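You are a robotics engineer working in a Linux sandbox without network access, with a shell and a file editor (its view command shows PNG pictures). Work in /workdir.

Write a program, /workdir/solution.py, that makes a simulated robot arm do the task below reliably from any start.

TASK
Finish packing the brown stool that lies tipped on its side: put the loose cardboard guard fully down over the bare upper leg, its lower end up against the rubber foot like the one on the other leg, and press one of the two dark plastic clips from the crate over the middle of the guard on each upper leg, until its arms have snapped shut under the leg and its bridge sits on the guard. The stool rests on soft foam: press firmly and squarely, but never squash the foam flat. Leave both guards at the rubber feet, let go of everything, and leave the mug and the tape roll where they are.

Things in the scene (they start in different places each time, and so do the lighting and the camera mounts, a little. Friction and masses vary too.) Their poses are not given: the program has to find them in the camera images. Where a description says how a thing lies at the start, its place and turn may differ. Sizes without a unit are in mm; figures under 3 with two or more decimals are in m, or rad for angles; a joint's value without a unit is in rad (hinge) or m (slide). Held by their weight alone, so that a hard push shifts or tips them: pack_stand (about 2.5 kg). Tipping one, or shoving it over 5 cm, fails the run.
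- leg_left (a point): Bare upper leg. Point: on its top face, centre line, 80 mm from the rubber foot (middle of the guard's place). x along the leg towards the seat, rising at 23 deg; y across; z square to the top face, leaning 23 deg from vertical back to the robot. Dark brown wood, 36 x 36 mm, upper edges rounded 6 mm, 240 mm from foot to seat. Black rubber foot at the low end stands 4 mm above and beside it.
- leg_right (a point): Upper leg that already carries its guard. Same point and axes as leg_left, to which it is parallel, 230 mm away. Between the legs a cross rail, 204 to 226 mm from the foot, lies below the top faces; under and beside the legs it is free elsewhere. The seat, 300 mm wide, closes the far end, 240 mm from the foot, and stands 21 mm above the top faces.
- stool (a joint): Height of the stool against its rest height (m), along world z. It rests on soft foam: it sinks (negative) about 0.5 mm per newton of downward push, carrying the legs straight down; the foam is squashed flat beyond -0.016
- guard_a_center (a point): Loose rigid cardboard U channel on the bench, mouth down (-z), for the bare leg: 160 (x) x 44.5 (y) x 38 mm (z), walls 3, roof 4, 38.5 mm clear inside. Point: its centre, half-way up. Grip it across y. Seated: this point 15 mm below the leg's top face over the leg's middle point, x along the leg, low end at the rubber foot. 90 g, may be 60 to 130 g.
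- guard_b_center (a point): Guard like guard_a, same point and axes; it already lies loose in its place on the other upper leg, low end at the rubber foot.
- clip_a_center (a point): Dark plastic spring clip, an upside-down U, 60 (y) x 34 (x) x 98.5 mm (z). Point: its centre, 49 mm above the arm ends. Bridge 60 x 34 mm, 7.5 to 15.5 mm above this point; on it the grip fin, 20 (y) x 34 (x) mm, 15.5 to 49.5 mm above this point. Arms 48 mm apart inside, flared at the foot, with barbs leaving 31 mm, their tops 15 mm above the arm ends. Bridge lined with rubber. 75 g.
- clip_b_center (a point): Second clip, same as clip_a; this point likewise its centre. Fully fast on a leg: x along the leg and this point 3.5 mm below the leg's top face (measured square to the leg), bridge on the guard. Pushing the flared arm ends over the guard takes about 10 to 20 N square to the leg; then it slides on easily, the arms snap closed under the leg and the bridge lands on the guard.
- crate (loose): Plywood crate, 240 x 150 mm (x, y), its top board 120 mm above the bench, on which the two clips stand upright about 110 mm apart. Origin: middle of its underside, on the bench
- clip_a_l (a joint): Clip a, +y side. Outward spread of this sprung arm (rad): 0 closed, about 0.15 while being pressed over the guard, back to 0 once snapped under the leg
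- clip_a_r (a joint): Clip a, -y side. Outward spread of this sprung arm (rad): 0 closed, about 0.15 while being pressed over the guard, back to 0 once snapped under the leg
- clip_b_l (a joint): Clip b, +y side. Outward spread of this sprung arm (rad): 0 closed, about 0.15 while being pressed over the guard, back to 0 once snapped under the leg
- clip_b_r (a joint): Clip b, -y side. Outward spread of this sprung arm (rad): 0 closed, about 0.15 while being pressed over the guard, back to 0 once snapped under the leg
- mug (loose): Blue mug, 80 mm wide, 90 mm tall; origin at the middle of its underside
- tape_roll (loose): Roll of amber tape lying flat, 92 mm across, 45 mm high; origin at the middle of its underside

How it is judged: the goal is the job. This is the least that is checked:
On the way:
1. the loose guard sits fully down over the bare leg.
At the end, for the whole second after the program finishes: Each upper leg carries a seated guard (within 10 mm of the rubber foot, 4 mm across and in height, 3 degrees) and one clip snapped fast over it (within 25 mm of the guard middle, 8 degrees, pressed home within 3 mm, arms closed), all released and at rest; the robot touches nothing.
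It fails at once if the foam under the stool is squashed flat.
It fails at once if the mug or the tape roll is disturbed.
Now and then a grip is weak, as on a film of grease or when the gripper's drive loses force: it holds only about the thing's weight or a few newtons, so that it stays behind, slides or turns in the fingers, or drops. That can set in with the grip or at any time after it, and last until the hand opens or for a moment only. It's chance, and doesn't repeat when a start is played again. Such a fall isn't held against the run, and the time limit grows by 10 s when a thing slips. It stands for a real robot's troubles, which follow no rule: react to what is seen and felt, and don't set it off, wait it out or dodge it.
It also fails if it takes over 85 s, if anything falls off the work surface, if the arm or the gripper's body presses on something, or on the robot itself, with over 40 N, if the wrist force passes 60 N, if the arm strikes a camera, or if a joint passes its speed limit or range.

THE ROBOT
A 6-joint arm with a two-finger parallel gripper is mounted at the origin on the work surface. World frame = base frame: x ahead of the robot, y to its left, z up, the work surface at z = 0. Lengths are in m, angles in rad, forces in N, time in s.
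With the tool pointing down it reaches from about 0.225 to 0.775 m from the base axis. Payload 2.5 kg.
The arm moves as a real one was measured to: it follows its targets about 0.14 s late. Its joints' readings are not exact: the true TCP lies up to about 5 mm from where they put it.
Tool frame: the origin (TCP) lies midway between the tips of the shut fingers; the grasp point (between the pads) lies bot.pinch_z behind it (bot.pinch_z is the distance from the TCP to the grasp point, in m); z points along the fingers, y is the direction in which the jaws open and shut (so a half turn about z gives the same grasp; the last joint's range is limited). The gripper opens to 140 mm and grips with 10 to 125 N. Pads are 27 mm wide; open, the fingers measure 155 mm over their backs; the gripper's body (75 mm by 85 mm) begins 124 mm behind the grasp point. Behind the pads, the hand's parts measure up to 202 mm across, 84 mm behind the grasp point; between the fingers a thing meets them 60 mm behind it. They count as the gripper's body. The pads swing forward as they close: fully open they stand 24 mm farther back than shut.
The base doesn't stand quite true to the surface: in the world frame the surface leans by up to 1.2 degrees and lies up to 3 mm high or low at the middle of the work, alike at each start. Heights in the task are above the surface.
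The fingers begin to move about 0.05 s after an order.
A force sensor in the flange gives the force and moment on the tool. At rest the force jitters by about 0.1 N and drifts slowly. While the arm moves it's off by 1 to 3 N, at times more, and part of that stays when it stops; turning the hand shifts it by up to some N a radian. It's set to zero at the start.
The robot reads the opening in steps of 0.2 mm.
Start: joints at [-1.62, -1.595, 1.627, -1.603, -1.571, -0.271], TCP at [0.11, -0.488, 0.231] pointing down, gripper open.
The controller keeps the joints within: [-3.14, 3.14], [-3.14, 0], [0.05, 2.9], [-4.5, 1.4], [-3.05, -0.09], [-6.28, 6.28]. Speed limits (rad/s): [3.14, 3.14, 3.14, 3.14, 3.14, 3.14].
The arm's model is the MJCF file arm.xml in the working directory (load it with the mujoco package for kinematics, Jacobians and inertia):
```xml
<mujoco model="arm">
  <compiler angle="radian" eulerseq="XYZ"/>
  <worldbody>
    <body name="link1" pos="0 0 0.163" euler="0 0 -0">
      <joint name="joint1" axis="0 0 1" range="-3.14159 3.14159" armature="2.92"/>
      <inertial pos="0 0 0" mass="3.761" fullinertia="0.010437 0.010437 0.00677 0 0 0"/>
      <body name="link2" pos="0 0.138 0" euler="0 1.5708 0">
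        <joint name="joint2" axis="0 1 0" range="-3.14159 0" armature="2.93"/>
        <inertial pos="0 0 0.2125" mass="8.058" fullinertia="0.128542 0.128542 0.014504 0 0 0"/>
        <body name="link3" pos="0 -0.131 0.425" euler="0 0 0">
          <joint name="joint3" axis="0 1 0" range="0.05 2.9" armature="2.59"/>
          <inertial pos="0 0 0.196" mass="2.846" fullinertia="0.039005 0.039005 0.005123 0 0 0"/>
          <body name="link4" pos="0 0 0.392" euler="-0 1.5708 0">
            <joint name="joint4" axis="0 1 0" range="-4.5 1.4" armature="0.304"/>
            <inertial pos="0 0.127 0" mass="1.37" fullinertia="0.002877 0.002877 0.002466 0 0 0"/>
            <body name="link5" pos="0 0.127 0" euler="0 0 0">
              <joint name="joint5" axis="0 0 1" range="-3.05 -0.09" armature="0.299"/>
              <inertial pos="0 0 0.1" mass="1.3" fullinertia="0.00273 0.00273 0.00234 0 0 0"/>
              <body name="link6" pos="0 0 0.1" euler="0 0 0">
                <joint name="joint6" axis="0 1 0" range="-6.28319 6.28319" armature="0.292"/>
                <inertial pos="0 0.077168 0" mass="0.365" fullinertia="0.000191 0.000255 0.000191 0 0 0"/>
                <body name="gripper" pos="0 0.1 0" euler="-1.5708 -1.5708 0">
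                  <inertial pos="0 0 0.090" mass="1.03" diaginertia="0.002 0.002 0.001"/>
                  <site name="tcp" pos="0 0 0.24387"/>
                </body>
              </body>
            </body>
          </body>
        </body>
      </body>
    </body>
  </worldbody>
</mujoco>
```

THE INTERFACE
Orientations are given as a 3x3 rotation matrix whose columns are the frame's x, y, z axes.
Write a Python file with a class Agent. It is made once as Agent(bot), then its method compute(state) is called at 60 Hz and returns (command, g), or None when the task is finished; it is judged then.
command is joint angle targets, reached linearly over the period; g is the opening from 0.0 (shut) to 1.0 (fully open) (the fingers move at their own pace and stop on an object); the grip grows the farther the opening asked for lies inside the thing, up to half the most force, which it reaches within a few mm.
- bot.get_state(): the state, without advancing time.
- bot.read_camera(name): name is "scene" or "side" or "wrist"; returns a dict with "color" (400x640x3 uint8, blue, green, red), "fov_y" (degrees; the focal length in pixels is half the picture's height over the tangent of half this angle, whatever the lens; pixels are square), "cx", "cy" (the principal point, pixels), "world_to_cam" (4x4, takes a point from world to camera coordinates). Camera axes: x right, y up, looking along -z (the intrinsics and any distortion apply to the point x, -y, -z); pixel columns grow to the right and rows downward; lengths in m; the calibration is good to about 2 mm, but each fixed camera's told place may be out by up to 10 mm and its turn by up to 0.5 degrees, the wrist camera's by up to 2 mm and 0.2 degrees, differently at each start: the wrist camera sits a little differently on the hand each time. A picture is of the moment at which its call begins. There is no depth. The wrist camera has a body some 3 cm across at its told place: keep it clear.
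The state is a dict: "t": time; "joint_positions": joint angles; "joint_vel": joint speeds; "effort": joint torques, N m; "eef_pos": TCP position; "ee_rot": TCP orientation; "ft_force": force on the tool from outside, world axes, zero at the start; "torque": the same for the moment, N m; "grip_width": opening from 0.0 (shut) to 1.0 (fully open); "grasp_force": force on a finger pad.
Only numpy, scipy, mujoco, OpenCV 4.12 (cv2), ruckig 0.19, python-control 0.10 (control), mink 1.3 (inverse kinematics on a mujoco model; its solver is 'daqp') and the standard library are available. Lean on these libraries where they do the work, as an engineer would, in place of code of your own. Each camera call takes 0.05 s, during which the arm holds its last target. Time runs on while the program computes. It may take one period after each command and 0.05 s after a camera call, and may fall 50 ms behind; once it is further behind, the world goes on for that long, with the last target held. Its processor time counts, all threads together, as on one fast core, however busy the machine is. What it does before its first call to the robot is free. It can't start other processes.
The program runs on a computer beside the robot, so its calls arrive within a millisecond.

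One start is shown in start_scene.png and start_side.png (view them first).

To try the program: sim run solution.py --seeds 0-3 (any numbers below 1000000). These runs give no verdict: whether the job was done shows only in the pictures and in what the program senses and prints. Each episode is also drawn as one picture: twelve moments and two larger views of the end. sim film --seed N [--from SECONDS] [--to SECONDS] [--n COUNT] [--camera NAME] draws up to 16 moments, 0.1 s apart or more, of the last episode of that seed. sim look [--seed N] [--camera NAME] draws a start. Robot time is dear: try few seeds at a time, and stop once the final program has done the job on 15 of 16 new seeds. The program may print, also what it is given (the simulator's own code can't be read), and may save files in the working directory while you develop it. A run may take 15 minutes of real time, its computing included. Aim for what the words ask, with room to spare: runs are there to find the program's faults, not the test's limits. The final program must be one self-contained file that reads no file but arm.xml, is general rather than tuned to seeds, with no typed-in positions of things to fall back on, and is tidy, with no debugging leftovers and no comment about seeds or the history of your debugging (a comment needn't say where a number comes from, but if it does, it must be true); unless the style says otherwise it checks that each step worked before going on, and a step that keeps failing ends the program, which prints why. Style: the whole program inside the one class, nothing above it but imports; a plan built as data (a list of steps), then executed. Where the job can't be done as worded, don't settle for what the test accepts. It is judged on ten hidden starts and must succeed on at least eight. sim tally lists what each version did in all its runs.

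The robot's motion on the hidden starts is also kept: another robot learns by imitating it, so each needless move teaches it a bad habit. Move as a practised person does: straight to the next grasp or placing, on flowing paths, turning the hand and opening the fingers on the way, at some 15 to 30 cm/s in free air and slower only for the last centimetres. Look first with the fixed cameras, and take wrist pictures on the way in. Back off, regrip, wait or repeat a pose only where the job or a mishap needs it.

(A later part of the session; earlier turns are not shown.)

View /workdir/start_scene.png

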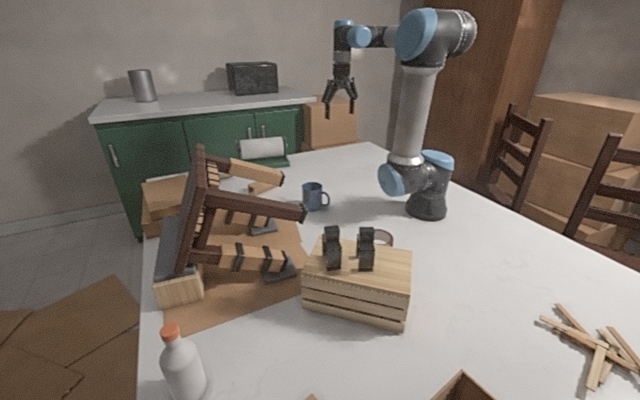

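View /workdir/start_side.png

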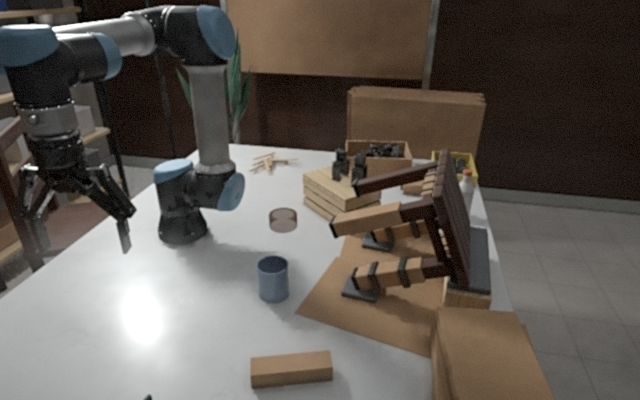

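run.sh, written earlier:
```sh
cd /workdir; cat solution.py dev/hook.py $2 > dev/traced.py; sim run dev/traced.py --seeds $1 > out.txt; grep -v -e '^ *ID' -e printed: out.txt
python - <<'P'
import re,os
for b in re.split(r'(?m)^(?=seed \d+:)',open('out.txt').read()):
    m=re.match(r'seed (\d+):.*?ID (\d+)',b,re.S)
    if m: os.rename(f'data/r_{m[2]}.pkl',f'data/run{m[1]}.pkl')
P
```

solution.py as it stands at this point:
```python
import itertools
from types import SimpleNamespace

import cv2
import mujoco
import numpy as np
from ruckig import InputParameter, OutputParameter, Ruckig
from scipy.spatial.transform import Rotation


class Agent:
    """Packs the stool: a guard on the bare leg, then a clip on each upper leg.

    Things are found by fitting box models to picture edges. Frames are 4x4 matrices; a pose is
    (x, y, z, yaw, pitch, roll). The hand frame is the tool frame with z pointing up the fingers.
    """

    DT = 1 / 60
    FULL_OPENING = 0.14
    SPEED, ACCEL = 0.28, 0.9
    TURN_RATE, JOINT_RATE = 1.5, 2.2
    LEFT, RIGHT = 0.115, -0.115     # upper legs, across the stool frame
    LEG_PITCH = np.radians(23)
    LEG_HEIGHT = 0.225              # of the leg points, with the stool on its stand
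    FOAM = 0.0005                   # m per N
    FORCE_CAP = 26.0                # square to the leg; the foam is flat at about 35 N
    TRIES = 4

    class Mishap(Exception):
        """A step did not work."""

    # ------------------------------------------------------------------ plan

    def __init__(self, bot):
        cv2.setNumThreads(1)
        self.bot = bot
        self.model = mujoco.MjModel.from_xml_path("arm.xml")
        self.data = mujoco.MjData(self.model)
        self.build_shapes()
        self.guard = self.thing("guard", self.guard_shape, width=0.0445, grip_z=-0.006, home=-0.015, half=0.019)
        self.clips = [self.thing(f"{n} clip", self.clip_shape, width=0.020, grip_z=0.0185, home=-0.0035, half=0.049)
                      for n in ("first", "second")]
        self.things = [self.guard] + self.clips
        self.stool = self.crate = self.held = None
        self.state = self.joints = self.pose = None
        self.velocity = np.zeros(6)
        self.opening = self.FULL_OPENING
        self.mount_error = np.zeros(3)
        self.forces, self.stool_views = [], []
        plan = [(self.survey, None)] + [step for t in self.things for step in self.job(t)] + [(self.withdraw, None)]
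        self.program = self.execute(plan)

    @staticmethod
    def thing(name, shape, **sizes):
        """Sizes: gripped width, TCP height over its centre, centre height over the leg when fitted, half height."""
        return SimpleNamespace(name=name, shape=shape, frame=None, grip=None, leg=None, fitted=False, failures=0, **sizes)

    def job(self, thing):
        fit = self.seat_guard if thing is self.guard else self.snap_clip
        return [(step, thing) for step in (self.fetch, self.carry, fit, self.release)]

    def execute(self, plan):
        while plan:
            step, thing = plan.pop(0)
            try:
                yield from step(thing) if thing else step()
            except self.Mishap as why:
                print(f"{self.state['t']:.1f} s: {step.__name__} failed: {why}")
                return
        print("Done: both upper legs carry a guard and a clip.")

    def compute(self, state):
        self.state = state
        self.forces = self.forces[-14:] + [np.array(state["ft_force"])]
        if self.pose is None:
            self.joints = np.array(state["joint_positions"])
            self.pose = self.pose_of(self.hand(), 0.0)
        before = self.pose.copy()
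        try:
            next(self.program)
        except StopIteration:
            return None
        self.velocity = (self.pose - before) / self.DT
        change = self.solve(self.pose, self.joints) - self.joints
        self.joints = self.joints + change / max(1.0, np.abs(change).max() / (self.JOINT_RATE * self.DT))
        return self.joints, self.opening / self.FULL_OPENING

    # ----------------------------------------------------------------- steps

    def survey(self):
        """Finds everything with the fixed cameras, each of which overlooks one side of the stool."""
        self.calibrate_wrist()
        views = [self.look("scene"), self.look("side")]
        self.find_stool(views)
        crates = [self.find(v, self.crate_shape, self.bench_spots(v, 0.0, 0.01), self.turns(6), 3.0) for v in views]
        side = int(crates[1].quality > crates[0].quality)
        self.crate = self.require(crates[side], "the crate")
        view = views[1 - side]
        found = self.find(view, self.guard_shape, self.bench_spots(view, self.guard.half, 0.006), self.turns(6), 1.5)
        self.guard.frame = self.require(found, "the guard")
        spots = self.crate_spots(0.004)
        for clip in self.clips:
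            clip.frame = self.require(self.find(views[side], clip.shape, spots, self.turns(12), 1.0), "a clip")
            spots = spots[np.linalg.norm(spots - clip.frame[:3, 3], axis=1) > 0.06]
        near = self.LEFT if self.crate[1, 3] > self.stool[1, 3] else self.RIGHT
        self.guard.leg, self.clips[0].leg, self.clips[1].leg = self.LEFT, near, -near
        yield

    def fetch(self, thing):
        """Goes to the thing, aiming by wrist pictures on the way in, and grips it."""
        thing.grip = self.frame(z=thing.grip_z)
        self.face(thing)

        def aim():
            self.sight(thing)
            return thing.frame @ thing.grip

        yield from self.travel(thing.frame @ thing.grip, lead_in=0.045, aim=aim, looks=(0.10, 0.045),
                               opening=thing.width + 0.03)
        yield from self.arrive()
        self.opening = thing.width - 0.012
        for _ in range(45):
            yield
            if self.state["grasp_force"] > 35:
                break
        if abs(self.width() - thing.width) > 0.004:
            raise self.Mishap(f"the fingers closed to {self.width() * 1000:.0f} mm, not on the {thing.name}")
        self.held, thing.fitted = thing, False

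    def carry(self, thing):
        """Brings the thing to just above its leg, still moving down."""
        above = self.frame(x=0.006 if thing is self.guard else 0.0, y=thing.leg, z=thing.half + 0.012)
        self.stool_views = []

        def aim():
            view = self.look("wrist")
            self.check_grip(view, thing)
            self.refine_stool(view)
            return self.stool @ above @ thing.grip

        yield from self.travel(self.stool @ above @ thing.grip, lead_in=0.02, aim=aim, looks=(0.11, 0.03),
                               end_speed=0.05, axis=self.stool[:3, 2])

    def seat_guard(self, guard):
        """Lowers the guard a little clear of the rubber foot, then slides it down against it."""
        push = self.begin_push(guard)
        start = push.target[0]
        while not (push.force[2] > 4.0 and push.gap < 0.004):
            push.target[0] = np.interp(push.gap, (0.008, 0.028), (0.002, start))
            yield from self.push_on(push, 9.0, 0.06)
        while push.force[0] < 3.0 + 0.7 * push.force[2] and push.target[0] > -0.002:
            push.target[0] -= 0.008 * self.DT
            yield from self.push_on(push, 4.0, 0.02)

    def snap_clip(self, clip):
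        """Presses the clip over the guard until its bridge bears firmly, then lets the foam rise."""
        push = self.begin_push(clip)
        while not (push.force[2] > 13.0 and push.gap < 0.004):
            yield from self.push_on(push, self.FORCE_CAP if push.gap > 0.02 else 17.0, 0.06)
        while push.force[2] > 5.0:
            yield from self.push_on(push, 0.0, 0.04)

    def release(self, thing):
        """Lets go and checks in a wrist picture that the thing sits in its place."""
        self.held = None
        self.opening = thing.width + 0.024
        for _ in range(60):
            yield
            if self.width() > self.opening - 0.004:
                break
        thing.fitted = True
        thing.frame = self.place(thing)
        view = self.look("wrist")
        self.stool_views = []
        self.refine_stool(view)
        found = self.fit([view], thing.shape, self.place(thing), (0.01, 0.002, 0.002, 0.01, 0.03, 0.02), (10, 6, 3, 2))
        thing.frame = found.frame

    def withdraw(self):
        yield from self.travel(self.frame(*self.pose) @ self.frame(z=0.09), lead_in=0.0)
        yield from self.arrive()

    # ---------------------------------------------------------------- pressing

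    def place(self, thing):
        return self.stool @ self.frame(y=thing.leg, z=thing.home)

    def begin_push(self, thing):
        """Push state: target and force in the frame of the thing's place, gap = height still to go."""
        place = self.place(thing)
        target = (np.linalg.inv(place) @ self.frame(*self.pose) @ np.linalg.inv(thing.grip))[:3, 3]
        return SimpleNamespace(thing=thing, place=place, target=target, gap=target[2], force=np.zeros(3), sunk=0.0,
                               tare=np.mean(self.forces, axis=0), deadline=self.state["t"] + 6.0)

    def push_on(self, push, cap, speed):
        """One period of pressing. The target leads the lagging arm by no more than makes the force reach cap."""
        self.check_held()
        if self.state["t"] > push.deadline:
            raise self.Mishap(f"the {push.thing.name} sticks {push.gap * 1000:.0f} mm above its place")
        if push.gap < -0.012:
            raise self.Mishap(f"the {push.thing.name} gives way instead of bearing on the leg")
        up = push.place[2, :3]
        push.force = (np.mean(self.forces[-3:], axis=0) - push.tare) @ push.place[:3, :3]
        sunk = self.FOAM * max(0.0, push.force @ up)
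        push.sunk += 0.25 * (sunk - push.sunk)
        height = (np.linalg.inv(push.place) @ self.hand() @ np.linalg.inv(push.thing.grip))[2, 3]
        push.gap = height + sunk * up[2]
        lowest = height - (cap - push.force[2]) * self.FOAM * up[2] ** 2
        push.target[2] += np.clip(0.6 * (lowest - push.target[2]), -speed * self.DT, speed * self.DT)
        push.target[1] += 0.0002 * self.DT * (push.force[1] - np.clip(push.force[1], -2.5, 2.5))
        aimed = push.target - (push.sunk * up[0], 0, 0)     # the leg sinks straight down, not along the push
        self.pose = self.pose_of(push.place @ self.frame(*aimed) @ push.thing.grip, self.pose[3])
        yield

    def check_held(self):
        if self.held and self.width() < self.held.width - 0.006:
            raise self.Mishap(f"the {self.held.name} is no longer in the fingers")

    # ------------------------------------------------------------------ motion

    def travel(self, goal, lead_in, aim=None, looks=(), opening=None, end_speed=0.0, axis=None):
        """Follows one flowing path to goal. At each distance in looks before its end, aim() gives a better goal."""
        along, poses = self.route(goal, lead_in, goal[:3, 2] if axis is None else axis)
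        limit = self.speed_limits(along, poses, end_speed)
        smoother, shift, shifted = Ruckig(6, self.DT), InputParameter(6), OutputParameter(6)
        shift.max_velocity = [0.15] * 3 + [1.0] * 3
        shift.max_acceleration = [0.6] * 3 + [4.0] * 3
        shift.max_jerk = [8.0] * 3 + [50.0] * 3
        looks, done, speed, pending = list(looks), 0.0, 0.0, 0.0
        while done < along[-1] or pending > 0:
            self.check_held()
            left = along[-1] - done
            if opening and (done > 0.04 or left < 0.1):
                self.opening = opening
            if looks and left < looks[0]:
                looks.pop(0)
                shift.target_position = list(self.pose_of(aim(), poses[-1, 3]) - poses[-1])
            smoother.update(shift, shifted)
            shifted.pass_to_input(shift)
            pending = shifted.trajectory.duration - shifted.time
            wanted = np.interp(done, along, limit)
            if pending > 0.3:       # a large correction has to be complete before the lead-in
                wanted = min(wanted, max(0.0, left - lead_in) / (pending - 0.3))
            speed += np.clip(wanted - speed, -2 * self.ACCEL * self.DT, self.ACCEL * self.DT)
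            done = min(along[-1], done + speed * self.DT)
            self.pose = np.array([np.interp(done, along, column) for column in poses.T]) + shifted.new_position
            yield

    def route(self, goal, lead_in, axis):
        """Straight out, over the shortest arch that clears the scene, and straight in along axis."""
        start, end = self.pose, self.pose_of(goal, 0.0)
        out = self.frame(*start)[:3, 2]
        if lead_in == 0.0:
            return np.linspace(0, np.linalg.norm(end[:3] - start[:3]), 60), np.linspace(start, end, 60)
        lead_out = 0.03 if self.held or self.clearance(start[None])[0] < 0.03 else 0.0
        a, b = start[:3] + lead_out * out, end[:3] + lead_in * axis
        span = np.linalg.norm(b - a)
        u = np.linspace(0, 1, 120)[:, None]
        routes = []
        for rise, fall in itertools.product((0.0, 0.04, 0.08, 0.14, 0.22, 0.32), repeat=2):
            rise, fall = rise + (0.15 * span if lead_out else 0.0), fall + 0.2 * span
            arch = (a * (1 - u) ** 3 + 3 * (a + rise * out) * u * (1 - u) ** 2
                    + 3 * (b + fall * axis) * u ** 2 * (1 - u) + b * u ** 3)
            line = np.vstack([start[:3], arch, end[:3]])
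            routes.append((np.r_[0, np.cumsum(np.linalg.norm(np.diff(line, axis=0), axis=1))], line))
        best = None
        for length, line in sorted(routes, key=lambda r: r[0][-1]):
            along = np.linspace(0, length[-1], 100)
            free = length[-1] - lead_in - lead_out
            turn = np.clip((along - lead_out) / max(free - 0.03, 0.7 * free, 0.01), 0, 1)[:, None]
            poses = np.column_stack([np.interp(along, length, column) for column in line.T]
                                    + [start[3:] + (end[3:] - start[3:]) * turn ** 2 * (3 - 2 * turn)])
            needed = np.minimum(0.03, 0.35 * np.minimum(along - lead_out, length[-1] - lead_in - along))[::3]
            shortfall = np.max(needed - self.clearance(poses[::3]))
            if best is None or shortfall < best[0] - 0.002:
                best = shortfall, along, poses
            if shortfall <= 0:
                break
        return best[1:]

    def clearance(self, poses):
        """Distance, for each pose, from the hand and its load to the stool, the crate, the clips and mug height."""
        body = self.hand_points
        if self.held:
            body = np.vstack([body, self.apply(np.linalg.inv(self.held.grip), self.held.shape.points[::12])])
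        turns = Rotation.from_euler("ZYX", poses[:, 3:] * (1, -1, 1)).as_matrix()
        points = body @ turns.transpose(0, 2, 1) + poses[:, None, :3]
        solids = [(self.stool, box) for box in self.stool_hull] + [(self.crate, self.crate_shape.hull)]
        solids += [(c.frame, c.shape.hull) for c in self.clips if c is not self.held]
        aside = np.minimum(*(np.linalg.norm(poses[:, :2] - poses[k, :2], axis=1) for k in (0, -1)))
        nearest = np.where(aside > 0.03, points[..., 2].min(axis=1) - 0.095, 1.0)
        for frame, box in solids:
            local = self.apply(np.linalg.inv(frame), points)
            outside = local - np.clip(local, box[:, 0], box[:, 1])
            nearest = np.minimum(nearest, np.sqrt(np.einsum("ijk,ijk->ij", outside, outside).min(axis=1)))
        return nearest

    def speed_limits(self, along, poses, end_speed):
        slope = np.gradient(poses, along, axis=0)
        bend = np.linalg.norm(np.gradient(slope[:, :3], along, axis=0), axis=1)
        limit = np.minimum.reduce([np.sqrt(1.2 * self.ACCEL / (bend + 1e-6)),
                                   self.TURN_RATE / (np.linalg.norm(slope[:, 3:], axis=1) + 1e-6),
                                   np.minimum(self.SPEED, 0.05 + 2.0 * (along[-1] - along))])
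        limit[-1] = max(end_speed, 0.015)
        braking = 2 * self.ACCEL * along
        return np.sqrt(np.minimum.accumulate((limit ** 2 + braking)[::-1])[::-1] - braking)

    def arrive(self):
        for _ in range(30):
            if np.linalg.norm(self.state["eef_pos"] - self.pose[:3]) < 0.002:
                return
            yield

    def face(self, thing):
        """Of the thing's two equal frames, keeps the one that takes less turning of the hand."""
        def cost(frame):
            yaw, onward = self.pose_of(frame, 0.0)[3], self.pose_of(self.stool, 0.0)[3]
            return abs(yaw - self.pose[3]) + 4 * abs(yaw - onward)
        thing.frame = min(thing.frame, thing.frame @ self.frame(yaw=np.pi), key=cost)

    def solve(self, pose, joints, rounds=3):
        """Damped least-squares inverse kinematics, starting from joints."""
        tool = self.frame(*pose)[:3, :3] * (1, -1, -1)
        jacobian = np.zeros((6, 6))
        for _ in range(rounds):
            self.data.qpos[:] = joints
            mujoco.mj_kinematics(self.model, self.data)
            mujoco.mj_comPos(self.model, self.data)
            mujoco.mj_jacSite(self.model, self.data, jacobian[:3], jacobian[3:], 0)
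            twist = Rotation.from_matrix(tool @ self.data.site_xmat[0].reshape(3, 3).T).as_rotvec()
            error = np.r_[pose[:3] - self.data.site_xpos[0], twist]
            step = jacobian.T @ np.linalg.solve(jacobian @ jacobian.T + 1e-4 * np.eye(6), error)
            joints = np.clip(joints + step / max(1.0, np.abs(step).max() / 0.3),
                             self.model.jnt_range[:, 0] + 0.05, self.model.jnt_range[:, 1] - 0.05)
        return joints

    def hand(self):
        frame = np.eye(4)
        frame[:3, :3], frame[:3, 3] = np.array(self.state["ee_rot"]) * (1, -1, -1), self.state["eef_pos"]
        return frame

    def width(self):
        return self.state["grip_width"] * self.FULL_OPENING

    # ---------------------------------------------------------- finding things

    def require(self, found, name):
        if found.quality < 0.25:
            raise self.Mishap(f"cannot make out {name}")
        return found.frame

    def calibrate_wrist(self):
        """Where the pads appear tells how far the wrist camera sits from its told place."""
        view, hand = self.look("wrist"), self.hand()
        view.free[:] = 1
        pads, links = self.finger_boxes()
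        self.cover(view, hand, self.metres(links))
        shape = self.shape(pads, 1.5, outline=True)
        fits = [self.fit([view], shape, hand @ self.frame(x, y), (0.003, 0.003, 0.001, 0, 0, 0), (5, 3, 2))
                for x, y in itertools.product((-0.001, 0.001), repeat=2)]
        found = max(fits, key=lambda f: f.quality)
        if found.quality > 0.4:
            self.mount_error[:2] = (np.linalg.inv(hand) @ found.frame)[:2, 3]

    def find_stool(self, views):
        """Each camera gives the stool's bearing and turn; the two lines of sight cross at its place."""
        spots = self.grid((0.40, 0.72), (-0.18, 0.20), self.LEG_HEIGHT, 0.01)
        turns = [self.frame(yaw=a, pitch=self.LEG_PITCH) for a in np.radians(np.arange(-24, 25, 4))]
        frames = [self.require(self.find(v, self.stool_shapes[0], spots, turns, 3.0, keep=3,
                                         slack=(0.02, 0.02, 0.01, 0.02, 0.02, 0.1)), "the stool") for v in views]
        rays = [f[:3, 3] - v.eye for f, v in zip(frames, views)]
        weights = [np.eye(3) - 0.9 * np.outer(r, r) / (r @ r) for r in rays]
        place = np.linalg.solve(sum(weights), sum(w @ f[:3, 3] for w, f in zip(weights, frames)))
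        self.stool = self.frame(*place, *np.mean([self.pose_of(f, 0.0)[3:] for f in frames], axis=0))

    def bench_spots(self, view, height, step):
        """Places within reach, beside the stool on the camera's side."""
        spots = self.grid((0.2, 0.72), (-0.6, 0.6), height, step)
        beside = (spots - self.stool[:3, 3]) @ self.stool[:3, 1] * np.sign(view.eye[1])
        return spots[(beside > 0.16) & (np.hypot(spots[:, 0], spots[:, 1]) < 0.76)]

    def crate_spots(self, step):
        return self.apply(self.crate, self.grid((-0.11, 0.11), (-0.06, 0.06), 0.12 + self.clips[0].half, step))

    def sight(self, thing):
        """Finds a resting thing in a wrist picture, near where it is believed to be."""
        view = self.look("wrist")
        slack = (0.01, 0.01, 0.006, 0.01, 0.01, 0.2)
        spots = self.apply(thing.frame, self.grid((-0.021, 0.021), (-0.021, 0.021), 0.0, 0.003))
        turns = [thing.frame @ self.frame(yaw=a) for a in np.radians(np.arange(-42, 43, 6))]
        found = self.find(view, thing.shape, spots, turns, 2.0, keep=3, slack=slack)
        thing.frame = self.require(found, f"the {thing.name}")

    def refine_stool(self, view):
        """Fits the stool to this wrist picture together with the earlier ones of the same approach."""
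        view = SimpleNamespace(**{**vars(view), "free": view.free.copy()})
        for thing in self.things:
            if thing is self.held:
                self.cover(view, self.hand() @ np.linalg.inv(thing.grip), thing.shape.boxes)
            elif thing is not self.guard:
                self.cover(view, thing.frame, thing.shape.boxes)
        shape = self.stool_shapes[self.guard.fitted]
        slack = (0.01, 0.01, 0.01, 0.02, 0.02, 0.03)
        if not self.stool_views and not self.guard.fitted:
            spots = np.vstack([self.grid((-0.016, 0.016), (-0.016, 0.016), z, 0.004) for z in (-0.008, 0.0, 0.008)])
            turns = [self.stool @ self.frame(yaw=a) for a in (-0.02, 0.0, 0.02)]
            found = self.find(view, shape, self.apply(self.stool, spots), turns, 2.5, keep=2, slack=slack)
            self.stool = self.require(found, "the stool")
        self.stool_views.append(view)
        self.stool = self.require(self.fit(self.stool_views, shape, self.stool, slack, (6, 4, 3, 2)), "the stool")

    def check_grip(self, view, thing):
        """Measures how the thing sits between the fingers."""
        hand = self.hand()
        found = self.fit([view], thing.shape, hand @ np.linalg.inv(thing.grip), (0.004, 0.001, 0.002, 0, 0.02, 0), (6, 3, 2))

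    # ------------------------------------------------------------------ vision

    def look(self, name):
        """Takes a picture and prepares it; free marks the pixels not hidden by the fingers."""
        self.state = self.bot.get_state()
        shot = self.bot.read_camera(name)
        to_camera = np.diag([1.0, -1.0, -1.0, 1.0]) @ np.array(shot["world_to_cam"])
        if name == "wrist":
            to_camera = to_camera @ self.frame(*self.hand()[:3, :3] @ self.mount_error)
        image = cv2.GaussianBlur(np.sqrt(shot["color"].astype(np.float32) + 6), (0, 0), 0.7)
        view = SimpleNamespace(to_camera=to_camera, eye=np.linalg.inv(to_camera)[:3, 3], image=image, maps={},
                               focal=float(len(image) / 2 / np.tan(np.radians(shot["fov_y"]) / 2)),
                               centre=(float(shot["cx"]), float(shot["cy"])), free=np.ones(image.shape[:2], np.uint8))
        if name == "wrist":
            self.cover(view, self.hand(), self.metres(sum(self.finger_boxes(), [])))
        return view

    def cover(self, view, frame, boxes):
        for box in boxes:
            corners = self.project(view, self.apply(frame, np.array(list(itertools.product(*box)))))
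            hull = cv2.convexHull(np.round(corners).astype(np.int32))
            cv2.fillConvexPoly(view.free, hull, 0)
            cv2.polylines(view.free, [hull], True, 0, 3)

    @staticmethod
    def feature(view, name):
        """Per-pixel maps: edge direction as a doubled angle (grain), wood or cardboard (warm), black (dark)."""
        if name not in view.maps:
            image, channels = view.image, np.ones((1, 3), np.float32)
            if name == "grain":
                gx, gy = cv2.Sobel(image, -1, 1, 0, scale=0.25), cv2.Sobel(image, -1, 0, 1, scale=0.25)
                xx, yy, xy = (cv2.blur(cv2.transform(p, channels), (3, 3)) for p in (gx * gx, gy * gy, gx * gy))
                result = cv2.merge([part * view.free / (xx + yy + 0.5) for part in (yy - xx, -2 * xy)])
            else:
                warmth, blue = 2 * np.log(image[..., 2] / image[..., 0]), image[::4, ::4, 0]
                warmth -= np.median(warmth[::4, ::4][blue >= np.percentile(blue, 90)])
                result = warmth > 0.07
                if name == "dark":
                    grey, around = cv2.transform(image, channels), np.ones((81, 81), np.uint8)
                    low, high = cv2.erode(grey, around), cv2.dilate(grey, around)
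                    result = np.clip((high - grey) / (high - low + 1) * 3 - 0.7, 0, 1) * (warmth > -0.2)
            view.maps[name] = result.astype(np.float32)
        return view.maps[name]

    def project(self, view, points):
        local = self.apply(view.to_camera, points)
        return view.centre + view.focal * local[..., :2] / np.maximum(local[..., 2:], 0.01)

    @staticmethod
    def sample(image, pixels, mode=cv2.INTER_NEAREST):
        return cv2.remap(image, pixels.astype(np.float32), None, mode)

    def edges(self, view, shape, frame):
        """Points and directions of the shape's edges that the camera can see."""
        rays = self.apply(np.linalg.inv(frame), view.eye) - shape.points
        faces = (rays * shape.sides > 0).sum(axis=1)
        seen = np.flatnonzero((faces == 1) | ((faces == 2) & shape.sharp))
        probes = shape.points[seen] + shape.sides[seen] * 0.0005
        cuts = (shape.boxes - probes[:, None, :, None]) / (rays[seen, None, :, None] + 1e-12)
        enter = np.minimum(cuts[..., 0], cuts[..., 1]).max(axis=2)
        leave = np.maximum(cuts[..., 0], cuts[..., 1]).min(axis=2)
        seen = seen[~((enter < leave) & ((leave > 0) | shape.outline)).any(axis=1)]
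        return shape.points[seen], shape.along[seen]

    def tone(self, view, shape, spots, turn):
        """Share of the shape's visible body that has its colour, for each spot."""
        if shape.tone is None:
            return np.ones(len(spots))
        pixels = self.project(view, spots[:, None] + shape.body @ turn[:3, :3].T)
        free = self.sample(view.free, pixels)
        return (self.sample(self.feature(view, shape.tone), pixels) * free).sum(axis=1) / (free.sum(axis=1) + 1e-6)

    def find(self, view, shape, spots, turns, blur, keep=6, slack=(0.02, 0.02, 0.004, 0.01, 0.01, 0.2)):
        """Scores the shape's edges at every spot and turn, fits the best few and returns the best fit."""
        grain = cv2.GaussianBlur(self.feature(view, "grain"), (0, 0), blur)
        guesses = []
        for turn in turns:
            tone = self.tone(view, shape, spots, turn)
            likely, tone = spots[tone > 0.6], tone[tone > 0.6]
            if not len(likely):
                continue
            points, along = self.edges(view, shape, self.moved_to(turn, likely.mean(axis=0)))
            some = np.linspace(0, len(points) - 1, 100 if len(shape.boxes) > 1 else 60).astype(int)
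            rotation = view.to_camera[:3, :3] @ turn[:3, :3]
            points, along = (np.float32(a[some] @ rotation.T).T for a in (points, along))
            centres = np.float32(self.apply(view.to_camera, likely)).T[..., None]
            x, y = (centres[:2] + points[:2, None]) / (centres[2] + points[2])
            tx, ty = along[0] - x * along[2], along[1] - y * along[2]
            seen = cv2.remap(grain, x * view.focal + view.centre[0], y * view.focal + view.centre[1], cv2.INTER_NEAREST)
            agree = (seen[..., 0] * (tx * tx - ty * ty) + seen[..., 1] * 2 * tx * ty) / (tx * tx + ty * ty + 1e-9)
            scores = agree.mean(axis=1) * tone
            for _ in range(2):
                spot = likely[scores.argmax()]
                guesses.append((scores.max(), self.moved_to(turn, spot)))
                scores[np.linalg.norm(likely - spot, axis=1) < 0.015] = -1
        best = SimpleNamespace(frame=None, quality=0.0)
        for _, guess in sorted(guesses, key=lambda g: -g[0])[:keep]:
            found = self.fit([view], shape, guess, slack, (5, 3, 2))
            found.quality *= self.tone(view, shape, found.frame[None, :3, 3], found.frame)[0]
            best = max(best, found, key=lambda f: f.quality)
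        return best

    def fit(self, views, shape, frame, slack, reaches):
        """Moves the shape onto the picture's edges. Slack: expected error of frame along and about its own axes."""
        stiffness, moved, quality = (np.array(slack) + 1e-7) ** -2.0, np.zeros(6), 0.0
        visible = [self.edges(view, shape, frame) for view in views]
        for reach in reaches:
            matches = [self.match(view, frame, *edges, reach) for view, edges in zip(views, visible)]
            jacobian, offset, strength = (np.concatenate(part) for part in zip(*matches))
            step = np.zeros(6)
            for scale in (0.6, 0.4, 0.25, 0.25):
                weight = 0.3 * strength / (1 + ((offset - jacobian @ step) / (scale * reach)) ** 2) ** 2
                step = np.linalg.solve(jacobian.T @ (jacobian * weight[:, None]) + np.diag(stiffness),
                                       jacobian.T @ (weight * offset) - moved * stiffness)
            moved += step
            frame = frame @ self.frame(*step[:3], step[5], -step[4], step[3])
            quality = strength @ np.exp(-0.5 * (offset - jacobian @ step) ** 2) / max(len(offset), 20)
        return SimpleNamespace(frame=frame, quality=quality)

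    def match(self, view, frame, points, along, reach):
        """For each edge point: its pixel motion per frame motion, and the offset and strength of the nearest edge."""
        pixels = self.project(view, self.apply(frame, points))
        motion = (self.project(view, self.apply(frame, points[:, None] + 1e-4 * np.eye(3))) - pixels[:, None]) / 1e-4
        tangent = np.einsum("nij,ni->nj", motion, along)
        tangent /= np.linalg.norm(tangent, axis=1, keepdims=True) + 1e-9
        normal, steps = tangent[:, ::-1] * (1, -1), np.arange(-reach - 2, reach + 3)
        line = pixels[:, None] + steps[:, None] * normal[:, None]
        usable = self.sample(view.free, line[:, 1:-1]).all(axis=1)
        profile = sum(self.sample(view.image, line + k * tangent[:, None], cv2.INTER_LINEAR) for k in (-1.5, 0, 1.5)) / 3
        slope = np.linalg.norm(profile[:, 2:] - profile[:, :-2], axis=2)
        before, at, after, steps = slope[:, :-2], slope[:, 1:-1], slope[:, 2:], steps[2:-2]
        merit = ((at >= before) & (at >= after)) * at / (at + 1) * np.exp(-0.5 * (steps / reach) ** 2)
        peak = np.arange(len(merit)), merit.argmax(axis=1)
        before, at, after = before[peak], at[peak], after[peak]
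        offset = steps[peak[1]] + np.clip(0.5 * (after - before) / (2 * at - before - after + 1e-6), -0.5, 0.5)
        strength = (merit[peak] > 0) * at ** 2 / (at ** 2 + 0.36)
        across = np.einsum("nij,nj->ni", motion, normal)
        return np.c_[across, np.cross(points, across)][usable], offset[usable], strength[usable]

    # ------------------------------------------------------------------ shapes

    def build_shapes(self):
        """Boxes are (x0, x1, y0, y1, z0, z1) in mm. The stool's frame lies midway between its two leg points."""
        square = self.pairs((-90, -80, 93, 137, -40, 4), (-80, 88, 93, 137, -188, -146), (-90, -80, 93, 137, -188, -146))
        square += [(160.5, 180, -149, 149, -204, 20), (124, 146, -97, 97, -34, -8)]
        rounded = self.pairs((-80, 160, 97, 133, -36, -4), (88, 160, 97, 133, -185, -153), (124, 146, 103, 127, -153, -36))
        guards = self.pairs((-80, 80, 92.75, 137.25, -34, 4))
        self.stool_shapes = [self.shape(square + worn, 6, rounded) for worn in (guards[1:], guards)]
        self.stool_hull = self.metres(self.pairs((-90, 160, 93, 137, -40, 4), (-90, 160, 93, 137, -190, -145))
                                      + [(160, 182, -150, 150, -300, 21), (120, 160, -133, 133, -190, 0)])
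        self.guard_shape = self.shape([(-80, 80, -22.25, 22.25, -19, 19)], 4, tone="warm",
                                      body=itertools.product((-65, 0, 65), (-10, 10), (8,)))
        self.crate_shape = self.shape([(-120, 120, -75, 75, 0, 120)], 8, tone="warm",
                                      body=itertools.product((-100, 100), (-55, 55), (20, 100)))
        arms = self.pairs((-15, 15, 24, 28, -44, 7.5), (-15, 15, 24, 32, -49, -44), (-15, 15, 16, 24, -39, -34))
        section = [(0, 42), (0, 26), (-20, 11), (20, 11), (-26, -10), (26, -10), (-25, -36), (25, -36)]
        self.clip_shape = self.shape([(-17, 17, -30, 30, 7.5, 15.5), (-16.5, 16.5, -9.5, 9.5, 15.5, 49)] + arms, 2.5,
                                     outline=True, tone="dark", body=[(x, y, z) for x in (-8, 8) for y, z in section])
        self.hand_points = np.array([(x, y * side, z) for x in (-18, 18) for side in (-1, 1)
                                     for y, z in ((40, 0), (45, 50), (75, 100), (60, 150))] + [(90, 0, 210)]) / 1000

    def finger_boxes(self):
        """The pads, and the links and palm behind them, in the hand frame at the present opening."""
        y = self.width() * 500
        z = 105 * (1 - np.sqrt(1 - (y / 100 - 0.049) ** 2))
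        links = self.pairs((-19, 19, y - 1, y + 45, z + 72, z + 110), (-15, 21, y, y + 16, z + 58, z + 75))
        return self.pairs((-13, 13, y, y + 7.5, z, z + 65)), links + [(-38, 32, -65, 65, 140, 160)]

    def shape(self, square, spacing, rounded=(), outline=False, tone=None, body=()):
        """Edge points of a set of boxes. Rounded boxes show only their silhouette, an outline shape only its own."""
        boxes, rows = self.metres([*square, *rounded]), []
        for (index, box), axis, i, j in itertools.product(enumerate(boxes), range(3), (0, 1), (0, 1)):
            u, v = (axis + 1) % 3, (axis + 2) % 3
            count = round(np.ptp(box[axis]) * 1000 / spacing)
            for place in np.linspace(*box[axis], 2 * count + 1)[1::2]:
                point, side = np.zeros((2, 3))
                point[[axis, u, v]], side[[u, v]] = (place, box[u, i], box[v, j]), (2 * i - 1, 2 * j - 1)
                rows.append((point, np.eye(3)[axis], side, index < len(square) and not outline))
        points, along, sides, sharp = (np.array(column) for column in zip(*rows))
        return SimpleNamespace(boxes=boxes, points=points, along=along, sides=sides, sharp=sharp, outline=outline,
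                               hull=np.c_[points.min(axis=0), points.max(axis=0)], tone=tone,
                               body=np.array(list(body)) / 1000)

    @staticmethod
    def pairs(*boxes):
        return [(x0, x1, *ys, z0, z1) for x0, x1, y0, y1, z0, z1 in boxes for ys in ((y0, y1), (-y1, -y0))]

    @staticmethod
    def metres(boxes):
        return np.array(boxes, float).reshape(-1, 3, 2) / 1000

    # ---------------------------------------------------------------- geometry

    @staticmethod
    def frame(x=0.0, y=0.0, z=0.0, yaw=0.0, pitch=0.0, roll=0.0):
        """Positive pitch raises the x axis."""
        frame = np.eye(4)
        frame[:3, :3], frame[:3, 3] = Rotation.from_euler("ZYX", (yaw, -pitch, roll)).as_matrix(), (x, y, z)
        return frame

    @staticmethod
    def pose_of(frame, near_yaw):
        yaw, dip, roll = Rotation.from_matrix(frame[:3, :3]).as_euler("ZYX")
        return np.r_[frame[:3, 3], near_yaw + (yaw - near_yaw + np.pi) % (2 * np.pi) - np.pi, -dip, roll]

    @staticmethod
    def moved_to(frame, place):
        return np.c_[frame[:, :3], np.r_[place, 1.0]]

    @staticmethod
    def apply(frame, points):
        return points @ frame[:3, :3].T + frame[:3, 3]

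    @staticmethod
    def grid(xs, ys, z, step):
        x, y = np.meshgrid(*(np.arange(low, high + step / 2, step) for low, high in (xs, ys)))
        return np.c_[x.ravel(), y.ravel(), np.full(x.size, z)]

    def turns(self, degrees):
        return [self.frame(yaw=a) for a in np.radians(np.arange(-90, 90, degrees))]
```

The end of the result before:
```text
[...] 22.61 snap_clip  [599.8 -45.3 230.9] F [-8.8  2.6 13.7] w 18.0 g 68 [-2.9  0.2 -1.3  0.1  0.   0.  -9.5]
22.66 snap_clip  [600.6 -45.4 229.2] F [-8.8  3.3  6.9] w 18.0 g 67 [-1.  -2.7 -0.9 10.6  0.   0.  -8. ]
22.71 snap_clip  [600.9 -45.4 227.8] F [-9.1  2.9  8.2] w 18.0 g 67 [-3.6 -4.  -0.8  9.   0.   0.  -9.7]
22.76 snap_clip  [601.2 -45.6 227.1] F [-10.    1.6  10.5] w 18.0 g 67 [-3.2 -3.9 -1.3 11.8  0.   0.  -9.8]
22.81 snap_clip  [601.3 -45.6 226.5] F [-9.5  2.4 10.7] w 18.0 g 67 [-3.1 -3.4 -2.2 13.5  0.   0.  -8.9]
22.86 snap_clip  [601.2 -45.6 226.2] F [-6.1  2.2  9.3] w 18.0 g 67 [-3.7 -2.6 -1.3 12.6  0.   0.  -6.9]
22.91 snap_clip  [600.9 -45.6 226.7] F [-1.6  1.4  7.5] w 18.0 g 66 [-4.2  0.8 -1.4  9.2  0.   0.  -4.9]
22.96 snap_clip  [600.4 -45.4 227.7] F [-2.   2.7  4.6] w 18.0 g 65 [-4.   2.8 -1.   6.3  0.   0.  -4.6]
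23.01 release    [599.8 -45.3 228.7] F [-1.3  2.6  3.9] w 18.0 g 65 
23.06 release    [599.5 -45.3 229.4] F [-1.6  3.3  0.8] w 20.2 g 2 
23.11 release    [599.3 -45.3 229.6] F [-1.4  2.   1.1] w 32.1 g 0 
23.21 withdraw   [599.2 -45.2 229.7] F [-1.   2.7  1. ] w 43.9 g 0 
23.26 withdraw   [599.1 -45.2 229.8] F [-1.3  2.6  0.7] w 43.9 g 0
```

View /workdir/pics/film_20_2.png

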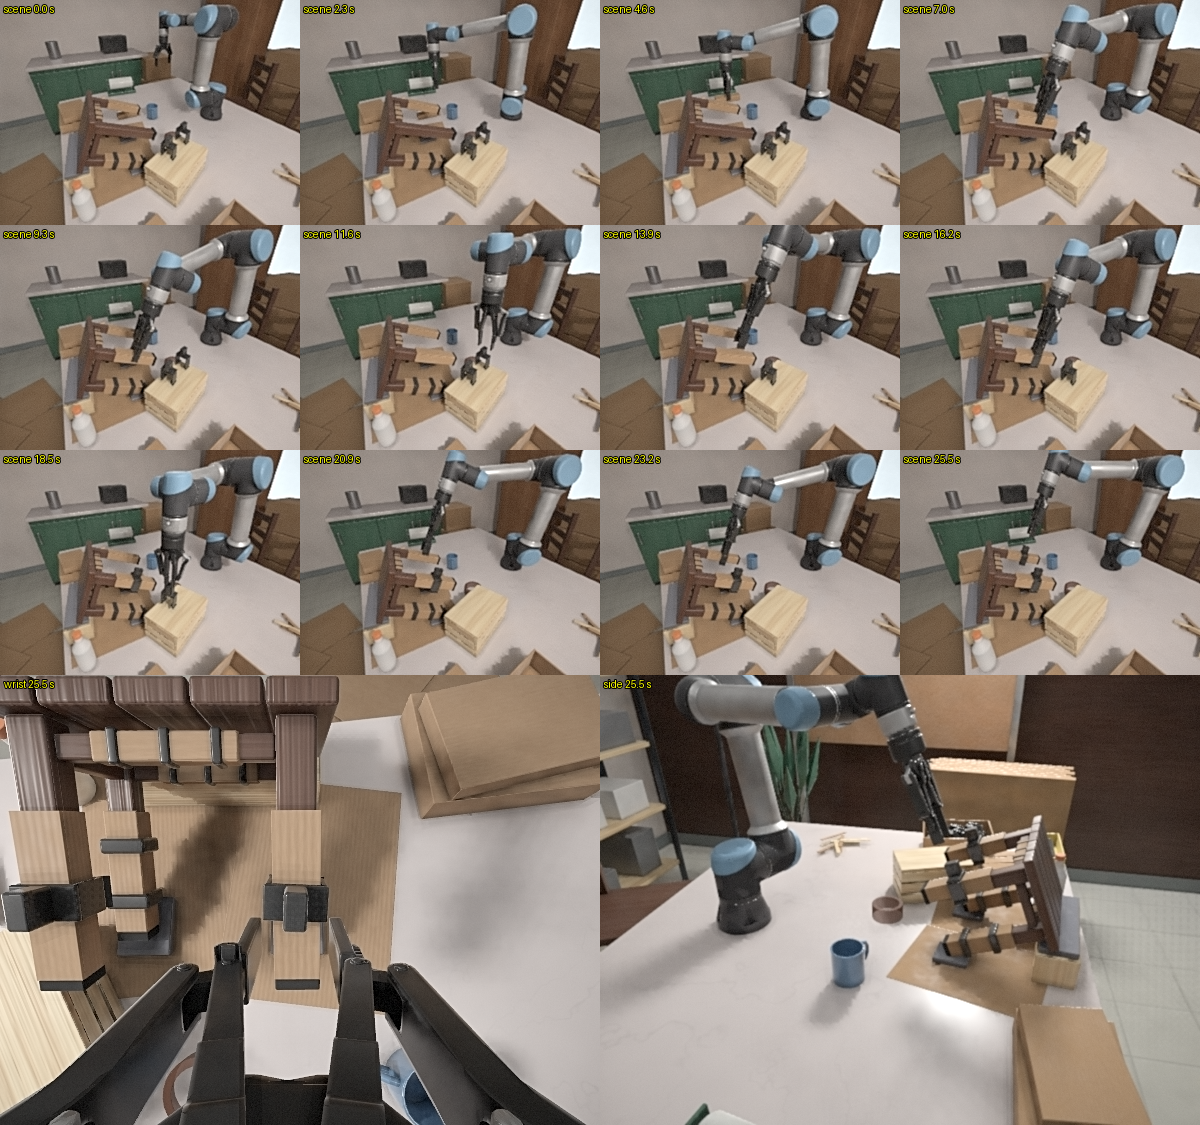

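```bash
cd /workdir; cat > dev/ed.py <<'E'
import re
class Ed:
    def __init__(s): s.t=open('/workdir/solution.py').read()
    def r(s,a,b):
        assert s.t.count(a)==1,(s.t.count(a),a);s.t=s.t.replace(a,b)
    def fn(s,name,new):
        m=re.search(r'(?ms)^(    @staticmethod\n)?    def %s\(.*?(?=^    (def |@|# --)|\Z)'%name,s.t);assert m,name
        s.t=s.t[:m.start()]+(new.strip('\n')+'\n\n' if new else '')+s.t[m.end():]
    def save(s): open('/workdir/solution.py','w').write(s.t.rstrip('\n')+'\n')
E
cd dev; python - <<'E'
from ed import Ed
e=Ed()
e.r("(-38, 32, -65, 65, 140, 160)","(-38, 7, -65, 65, 130, 140)")
e.r("    FOAM = 0.0005                   # m per N\n","    FOAM, ARM_GIVE = 0.0005, 0.0001  # m per N\n")
e.r("self.stool = self.crate = self.held = None","self.stool = self.crate = self.held = self.lens = None")
e.fn('fetch','''
    def fetch(self, thing):
        """Goes to the thing, aiming by wrist pictures on the way in, and grips it."""
        thing.grip = self.frame(z=thing.grip_z)
        self.face(thing)
        ranges = [(0.024, 42), (0.006, 6)]

        def aim():
            self.sight(thing, *ranges.pop(0))
            return thing.frame @ thing.grip

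        yield from self.travel(thing.frame @ thing.grip, lead_in=0.045, opening=thing.width + 0.03, aim=aim,
                               subject=self.apply(thing.frame, thing.shape.points[::5]))
        yield from self.arrive()
        self.opening = thing.width - 0.012
        for _ in range(25):
            yield
            if self.state["grasp_force"] > 35:
                break
        if abs(self.width() - thing.width) > 0.005:
            raise self.Mishap(f"the fingers closed to {self.width() * 1000:.0f} mm, not on the {thing.name}")
        self.held, thing.fitted = thing, False
''')
e.fn('carry','''
    def carry(self, thing):
        """Brings the thing to just above its leg, still moving down."""
        above = self.frame(x=thing.course[-1][1], y=thing.leg, z=thing.half + 0.012)
        views = []

        def aim():
            view = self.look("wrist")
            self.check_grip(view, thing)
            self.refine_stool(view, views)
            return self.stool @ above @ thing.grip

        upper_part = self.apply(self.stool, self.grid((0.0, 0.12), (self.RIGHT, self.LEFT), 0.0, 0.023))
        yield from self.travel(self.stool @ above @ thing.grip, lead_in=0.02, axis=self.stool[:3, 2], end_speed=0.05,
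                               aim=aim, subject=upper_part)
''')
e.r('''        self.guard = self.thing("guard", self.guard_shape, width=0.0445, grip_z=-0.006, home=-0.015, half=0.019)
        self.clips = [self.thing(f"{n} clip", self.clip_shape, width=0.020, grip_z=0.0185, home=-0.0035, half=0.049)
                      for n in ("first", "second")]
''','''        self.guard = self.thing("guard", self.guard_shape, width=0.0445, grip_z=-0.006, home=-0.015, half=0.019,
                                course=self.GUARD_COURSE)
        self.clips = [self.thing(f"{n} clip", self.clip_shape, width=0.020, grip_z=0.0185, home=-0.0035, half=0.049,
                                 course=self.CLIP_COURSE) for n in ("first", "second")]
''')
e.r("    TRIES = 4\n",'''    TRIES = 4
    # Ways down onto the leg, as (height, shift up the leg). The guard starts clear of the rubber foot.
    # Wherever the push makes the stool sink, the way runs straight down with it, so as not to drag the guard.
    GUARD_COURSE = ((-0.004, -0.0005), (0.002, 0.002), (0.022, 0.007))
    CLIP_COURSE = ((-0.01, -0.007), (0.003, -0.001), (0.03, -0.001), (0.055, 0.0105))
''')
e.fn('seat_guard','''
    def seat_guard(self, guard):
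        """Lowers the guard onto the leg, then slides it down against the rubber foot."""
        push = self.begin_push(guard)
        while push.gap > 0.005 or (push.force[2] < 4.0 and not push.spent):
            yield from self.push_on(push, np.interp(push.gap, (0.005, 0.02), (8.0, 16.0)))
        while push.force[0] < 2.5 + 0.7 * push.force[2] and push.target[0] > -0.003:
            push.target[0] -= 0.01 * self.DT
            yield from self.push_on(push, 0.0 if push.spent else 3.0)
''')
e.fn('snap_clip','''
    def snap_clip(self, clip):
        """Presses the clip over the guard until its bridge bears firmly, then lets the foam rise."""
        push = self.begin_push(clip)
        while push.gap > 0.005 or push.force[2] < 13.0:
            if push.spent:
                raise self.Mishap(f"the {clip.name} does not come to bear on the guard")
            yield from self.push_on(push, np.interp(push.gap, (0.005, 0.02), (16.0, self.FORCE_CAP)))
        while push.force[2] > 6.0:
            yield from self.push_on(push, 0.0)
''')
e.fn('begin_push','''
    def begin_push(self, thing):
        """Push state, in the frame of the thing's place. Gap: height still to go. Spent: well past that place."""
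        place = self.place(thing)
        height = (np.linalg.inv(place) @ self.frame(*self.pose) @ np.linalg.inv(thing.grip))[2, 3]
        return SimpleNamespace(thing=thing, place=place, target=np.array([0.0, 0.0, height]), gap=height, spent=False,
                               force=np.zeros(3), tare=np.mean(self.forces, axis=0), deadline=self.state["t"] + 5.0)
''')
e.fn('push_on','''
    def push_on(self, push, cap):
        """One period of pressing. The target leads the lagging arm by no more than makes the force reach cap."""
        thing, upright = push.thing, push.place[2, 2]
        self.check_held()
        if self.state["t"] > push.deadline:
            raise self.Mishap(f"the {thing.name} sticks {push.gap * 1000:.0f} mm above its place")
        force = np.mean(self.forces[-3:], axis=0) - push.tare
        height = (np.linalg.inv(push.place) @ self.hand() @ np.linalg.inv(thing.grip))[2, 3]
        push.force = force @ push.place[:3, :3]
        push.gap = height + self.FOAM * max(0.0, force[2]) * upright
        push.spent |= push.gap + max(0.0, thing.grip[2, 3] - thing.grip_z) < -thing.overrun
        lowest = height - (cap - push.force[2]) * self.FOAM * upright ** 2 - cap * self.ARM_GIVE
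        push.target[2] += np.clip(0.6 * (lowest - push.target[2]), -0.06 * self.DT, 0.06 * self.DT)
        push.target[1] += 0.0003 * self.DT * (push.force[1] - np.clip(push.force[1], -2.0, 2.0))
        shift = np.interp(push.target[2], *zip(*thing.course))
        self.pose = self.pose_of(push.place @ self.frame(*push.target + (shift, 0, 0)) @ thing.grip, self.pose[3])
        yield
''')
e.r("course=self.GUARD_COURSE)","overrun=0.006, course=self.GUARD_COURSE)")
e.r("course=self.CLIP_COURSE)","overrun=0.012, course=self.CLIP_COURSE)")
e.r('''aim=None, looks=(), opening=None, end_speed=0.0, axis=None):
        """Follows one flowing path to goal. At each distance in looks before its end, aim() gives a better goal."""''','''axis=None, opening=None, end_speed=0.0, aim=None, subject=None):
        """Follows one flowing path to goal.

        aim() gives a better goal twice: when the points of subject come into view, and just before the end.
        """''')
e.r("looks, done, speed, pending = list(looks), 0.0, 0.0, 0.0","looks, done, speed, pending = [0.06, 0.028] if aim else [], 0.0, 0.0, 0.0")
e.r("if looks and left < looks[0]:","if looks and (left < looks[0] or (len(looks) == 2 and left < 0.2 and self.in_view(subject))):")
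e.r('''        view, hand = self.look("wrist"), self.hand()
''','''        view, hand = self.look("wrist"), self.hand()
        self.lens = SimpleNamespace(**vars(view), from_hand=view.to_camera @ hand)
''')
e.r("    def cover(self","""    def in_view(self, points):
        \"\"\"Whether the wrist camera would now see nearly all of the points.\"\"\"
        self.lens.to_camera = self.lens.from_hand @ np.linalg.inv(self.hand())
        self.lens.free[:] = 0
        self.lens.free[25:, 25:-25] = 1
        self.cover(self.lens, self.hand(), self.metres(sum(self.finger_boxes(), [])))
        return self.sample(self.lens.free, self.project(self.lens, points[None])).mean() > 0.95

    def cover(self""")
e.fn('sight','''
    def sight(self, thing, reach, degrees):
        """Finds a resting thing in a wrist picture, near where it is believed to be."""
        view = self.look("wrist")
        spots = self.grid((-reach, reach), (-reach, reach), 0.0, 0.003) + thing.frame[:3, 3]
        turns = [self.frame(yaw=a) @ thing.frame for a in np.radians(np.arange(-degrees, degrees + 1, 6))]
        found = self.find(view, thing.shape, spots, turns, 2.0, keep=3, slack=(0.01, 0.01, 0.008, 0.01, 0.01, 0.2))
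        thing.frame = self.require(found, f"the {thing.name}")
''')
e.r("def refine_stool(self, view):","def refine_stool(self, view, earlier):")
e.r("if not self.stool_views and not","if not earlier and not")
e.r("self.stool_views.append(view)","earlier.append(view)")
e.r("self.fit(self.stool_views,","self.fit(earlier,")
e.r("        self.stool_views = []\n        self.refine_stool(view)","        self.refine_stool(view, [])")
e.r("self.forces, self.stool_views = [], []","self.forces = []")
e.r("(0.004, 0.001, 0.002, 0, 0.02, 0), (6, 3, 2))","(0.004, 0.001, 0.005, 0, 0.1, 0), (8, 5, 3, 2))")
e.save()
E
bash run.sh 0-1; bash run.sh 3-4
```

```text
seed 0: stopped at 5.93 s: the force at the wrist passed 60 N (5.93 s, 0.72 s of it while the program computed)
  peaks (forces smoothed over 0.04 s; joint_speed as a share of its limit): {'wrist_N': 60.41, 'joint_speed': 0.2}
    0.88 stool [474.5, 9.3, 225.7, -8.8, 22.3, 1.1] mount [-0.8 -1.3  0. ]
seed 1: ran (26.78 s, 0.63 s of it while the program computed)
  peaks (forces smoothed over 0.04 s; joint_speed as a share of its limit): {'wrist_N': 22.77, 'joint_speed': 0.37}
    0.80 stool [624.1, 43.7, 217.0, 7.5, 23.2, 1.1] mount [-0.1  0.4  0. ]
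    9.00 seat_guard dur 1.6 Fmax [3.3 2.9 5. ] gap end -0.7 min -1.2 xy [-3.2 -0.1]
    9.17 RELEASED guard [-2.1, -0.1, -1.6, 0.1, 0.0, -0.0] guard -2.1
    17.20 snap_clip dur 1.7 Fmax [ 2.2  2.4 16.1] gap end -0.7 min -1.9 xy [0. 0.]
    17.35 RELEASED first clip [-3.6, -0.1, -0.8, -0.1, -1.2, -0.0] guard -2.3
    24.28 snap_clip dur 1.9 Fmax [ 4.5  1.9 24. ] gap end 1.1 min -0.2 xy [0. 0.]
    24.45 RELEASED second clip [-1.9, 0.1, -0.5, -0.1, -0.6, -0.0] guard -1.4
    Done: both upper legs carry a guard and a clip.
seed 0 drawn, picture: /workdir/pics/film_22_0.png
seed 1 drawn, picture: /workdir/pics/film_22_1.png
2 run
seed 3: ran (25.19 s, 0.64 s of it while the program computed)
  peaks (forces smoothed over 0.04 s; joint_speed as a share of its limit): {'wrist_N': 24.72, 'joint_speed': 0.66}
    0.81 stool [529.3, -45.6, 219.7, 0.6, 22.5, 1.4] mount [ 0.5 -0.8  0. ]
    8.59 seat_guard dur 1.5 Fmax [2.5 3.8 5.5] gap end 0.9 min 0.5 xy [-3.2 -0.3]
    8.76 RELEASED guard [-1.1, 0.1, -0.2, 0.2, 0.2, -0.0] guard -1.1
    15.49 snap_clip dur 1.8 Fmax [ 2.9  2.  17.5] gap end -5.8 min -6.0 xy [0. 0.]
    15.64 RELEASED first clip [-5.1, 1.2, -0.2, 0.1, -0.7, -0.0] guard -0.9
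    22.71 snap_clip dur 1.7 Fmax [ 2.9  2.  15.4] gap end -4.1 min -5.1 xy [0. 0.]
    22.86 RELEASED second clip [-3.7, 0.6, -0.2, 0.0, -0.6, -0.0] guard -2.6
    Done: both upper legs carry a guard and a clip.
seed 4: ran (26.76 s, 0.66 s of it while the program computed)
  peaks (forces smoothed over 0.04 s; joint_speed as a share of its limit): {'wrist_N': 14.75, 'joint_speed': 0.47}
    0.82 stool [456.6, 25.8, 226.4, -7.2, 22.4, 1.0] mount [ 1. -1.  0.]
    9.46 seat_guard dur 1.5 Fmax [4.9 1.4 5.2] gap end 1.4 min 0.8 xy [-3.2  0. ]
    9.62 RELEASED guard [2.5, 0.2, -0.9, 0.2, -0.3, -0.0] guard 2.5
    16.52 snap_clip dur 1.7 Fmax [ 2.6  1.3 15.3] gap end -2.3 min -3.6 xy [0. 0.]
    16.68 RELEASED first clip [-2.3, 0.6, -0.4, 0.1, -0.5, -0.0] guard -2.4
    24.27 snap_clip dur 1.7 Fmax [ 2.8  1.8 15.1] gap end -1.2 min -2.2 xy [0. 0.]
    24.43 RELEASED second clip [-4.5, 0.9, -0.3, 0.2, -0.5, -0.0] guard -0.7
    Done: both upper legs carry a guard and a clip.
seed 3 drawn, picture: /workdir/pics/film_24_3.png
seed 4 drawn, picture: /workdir/pics/film_24_4.png
2 run
```

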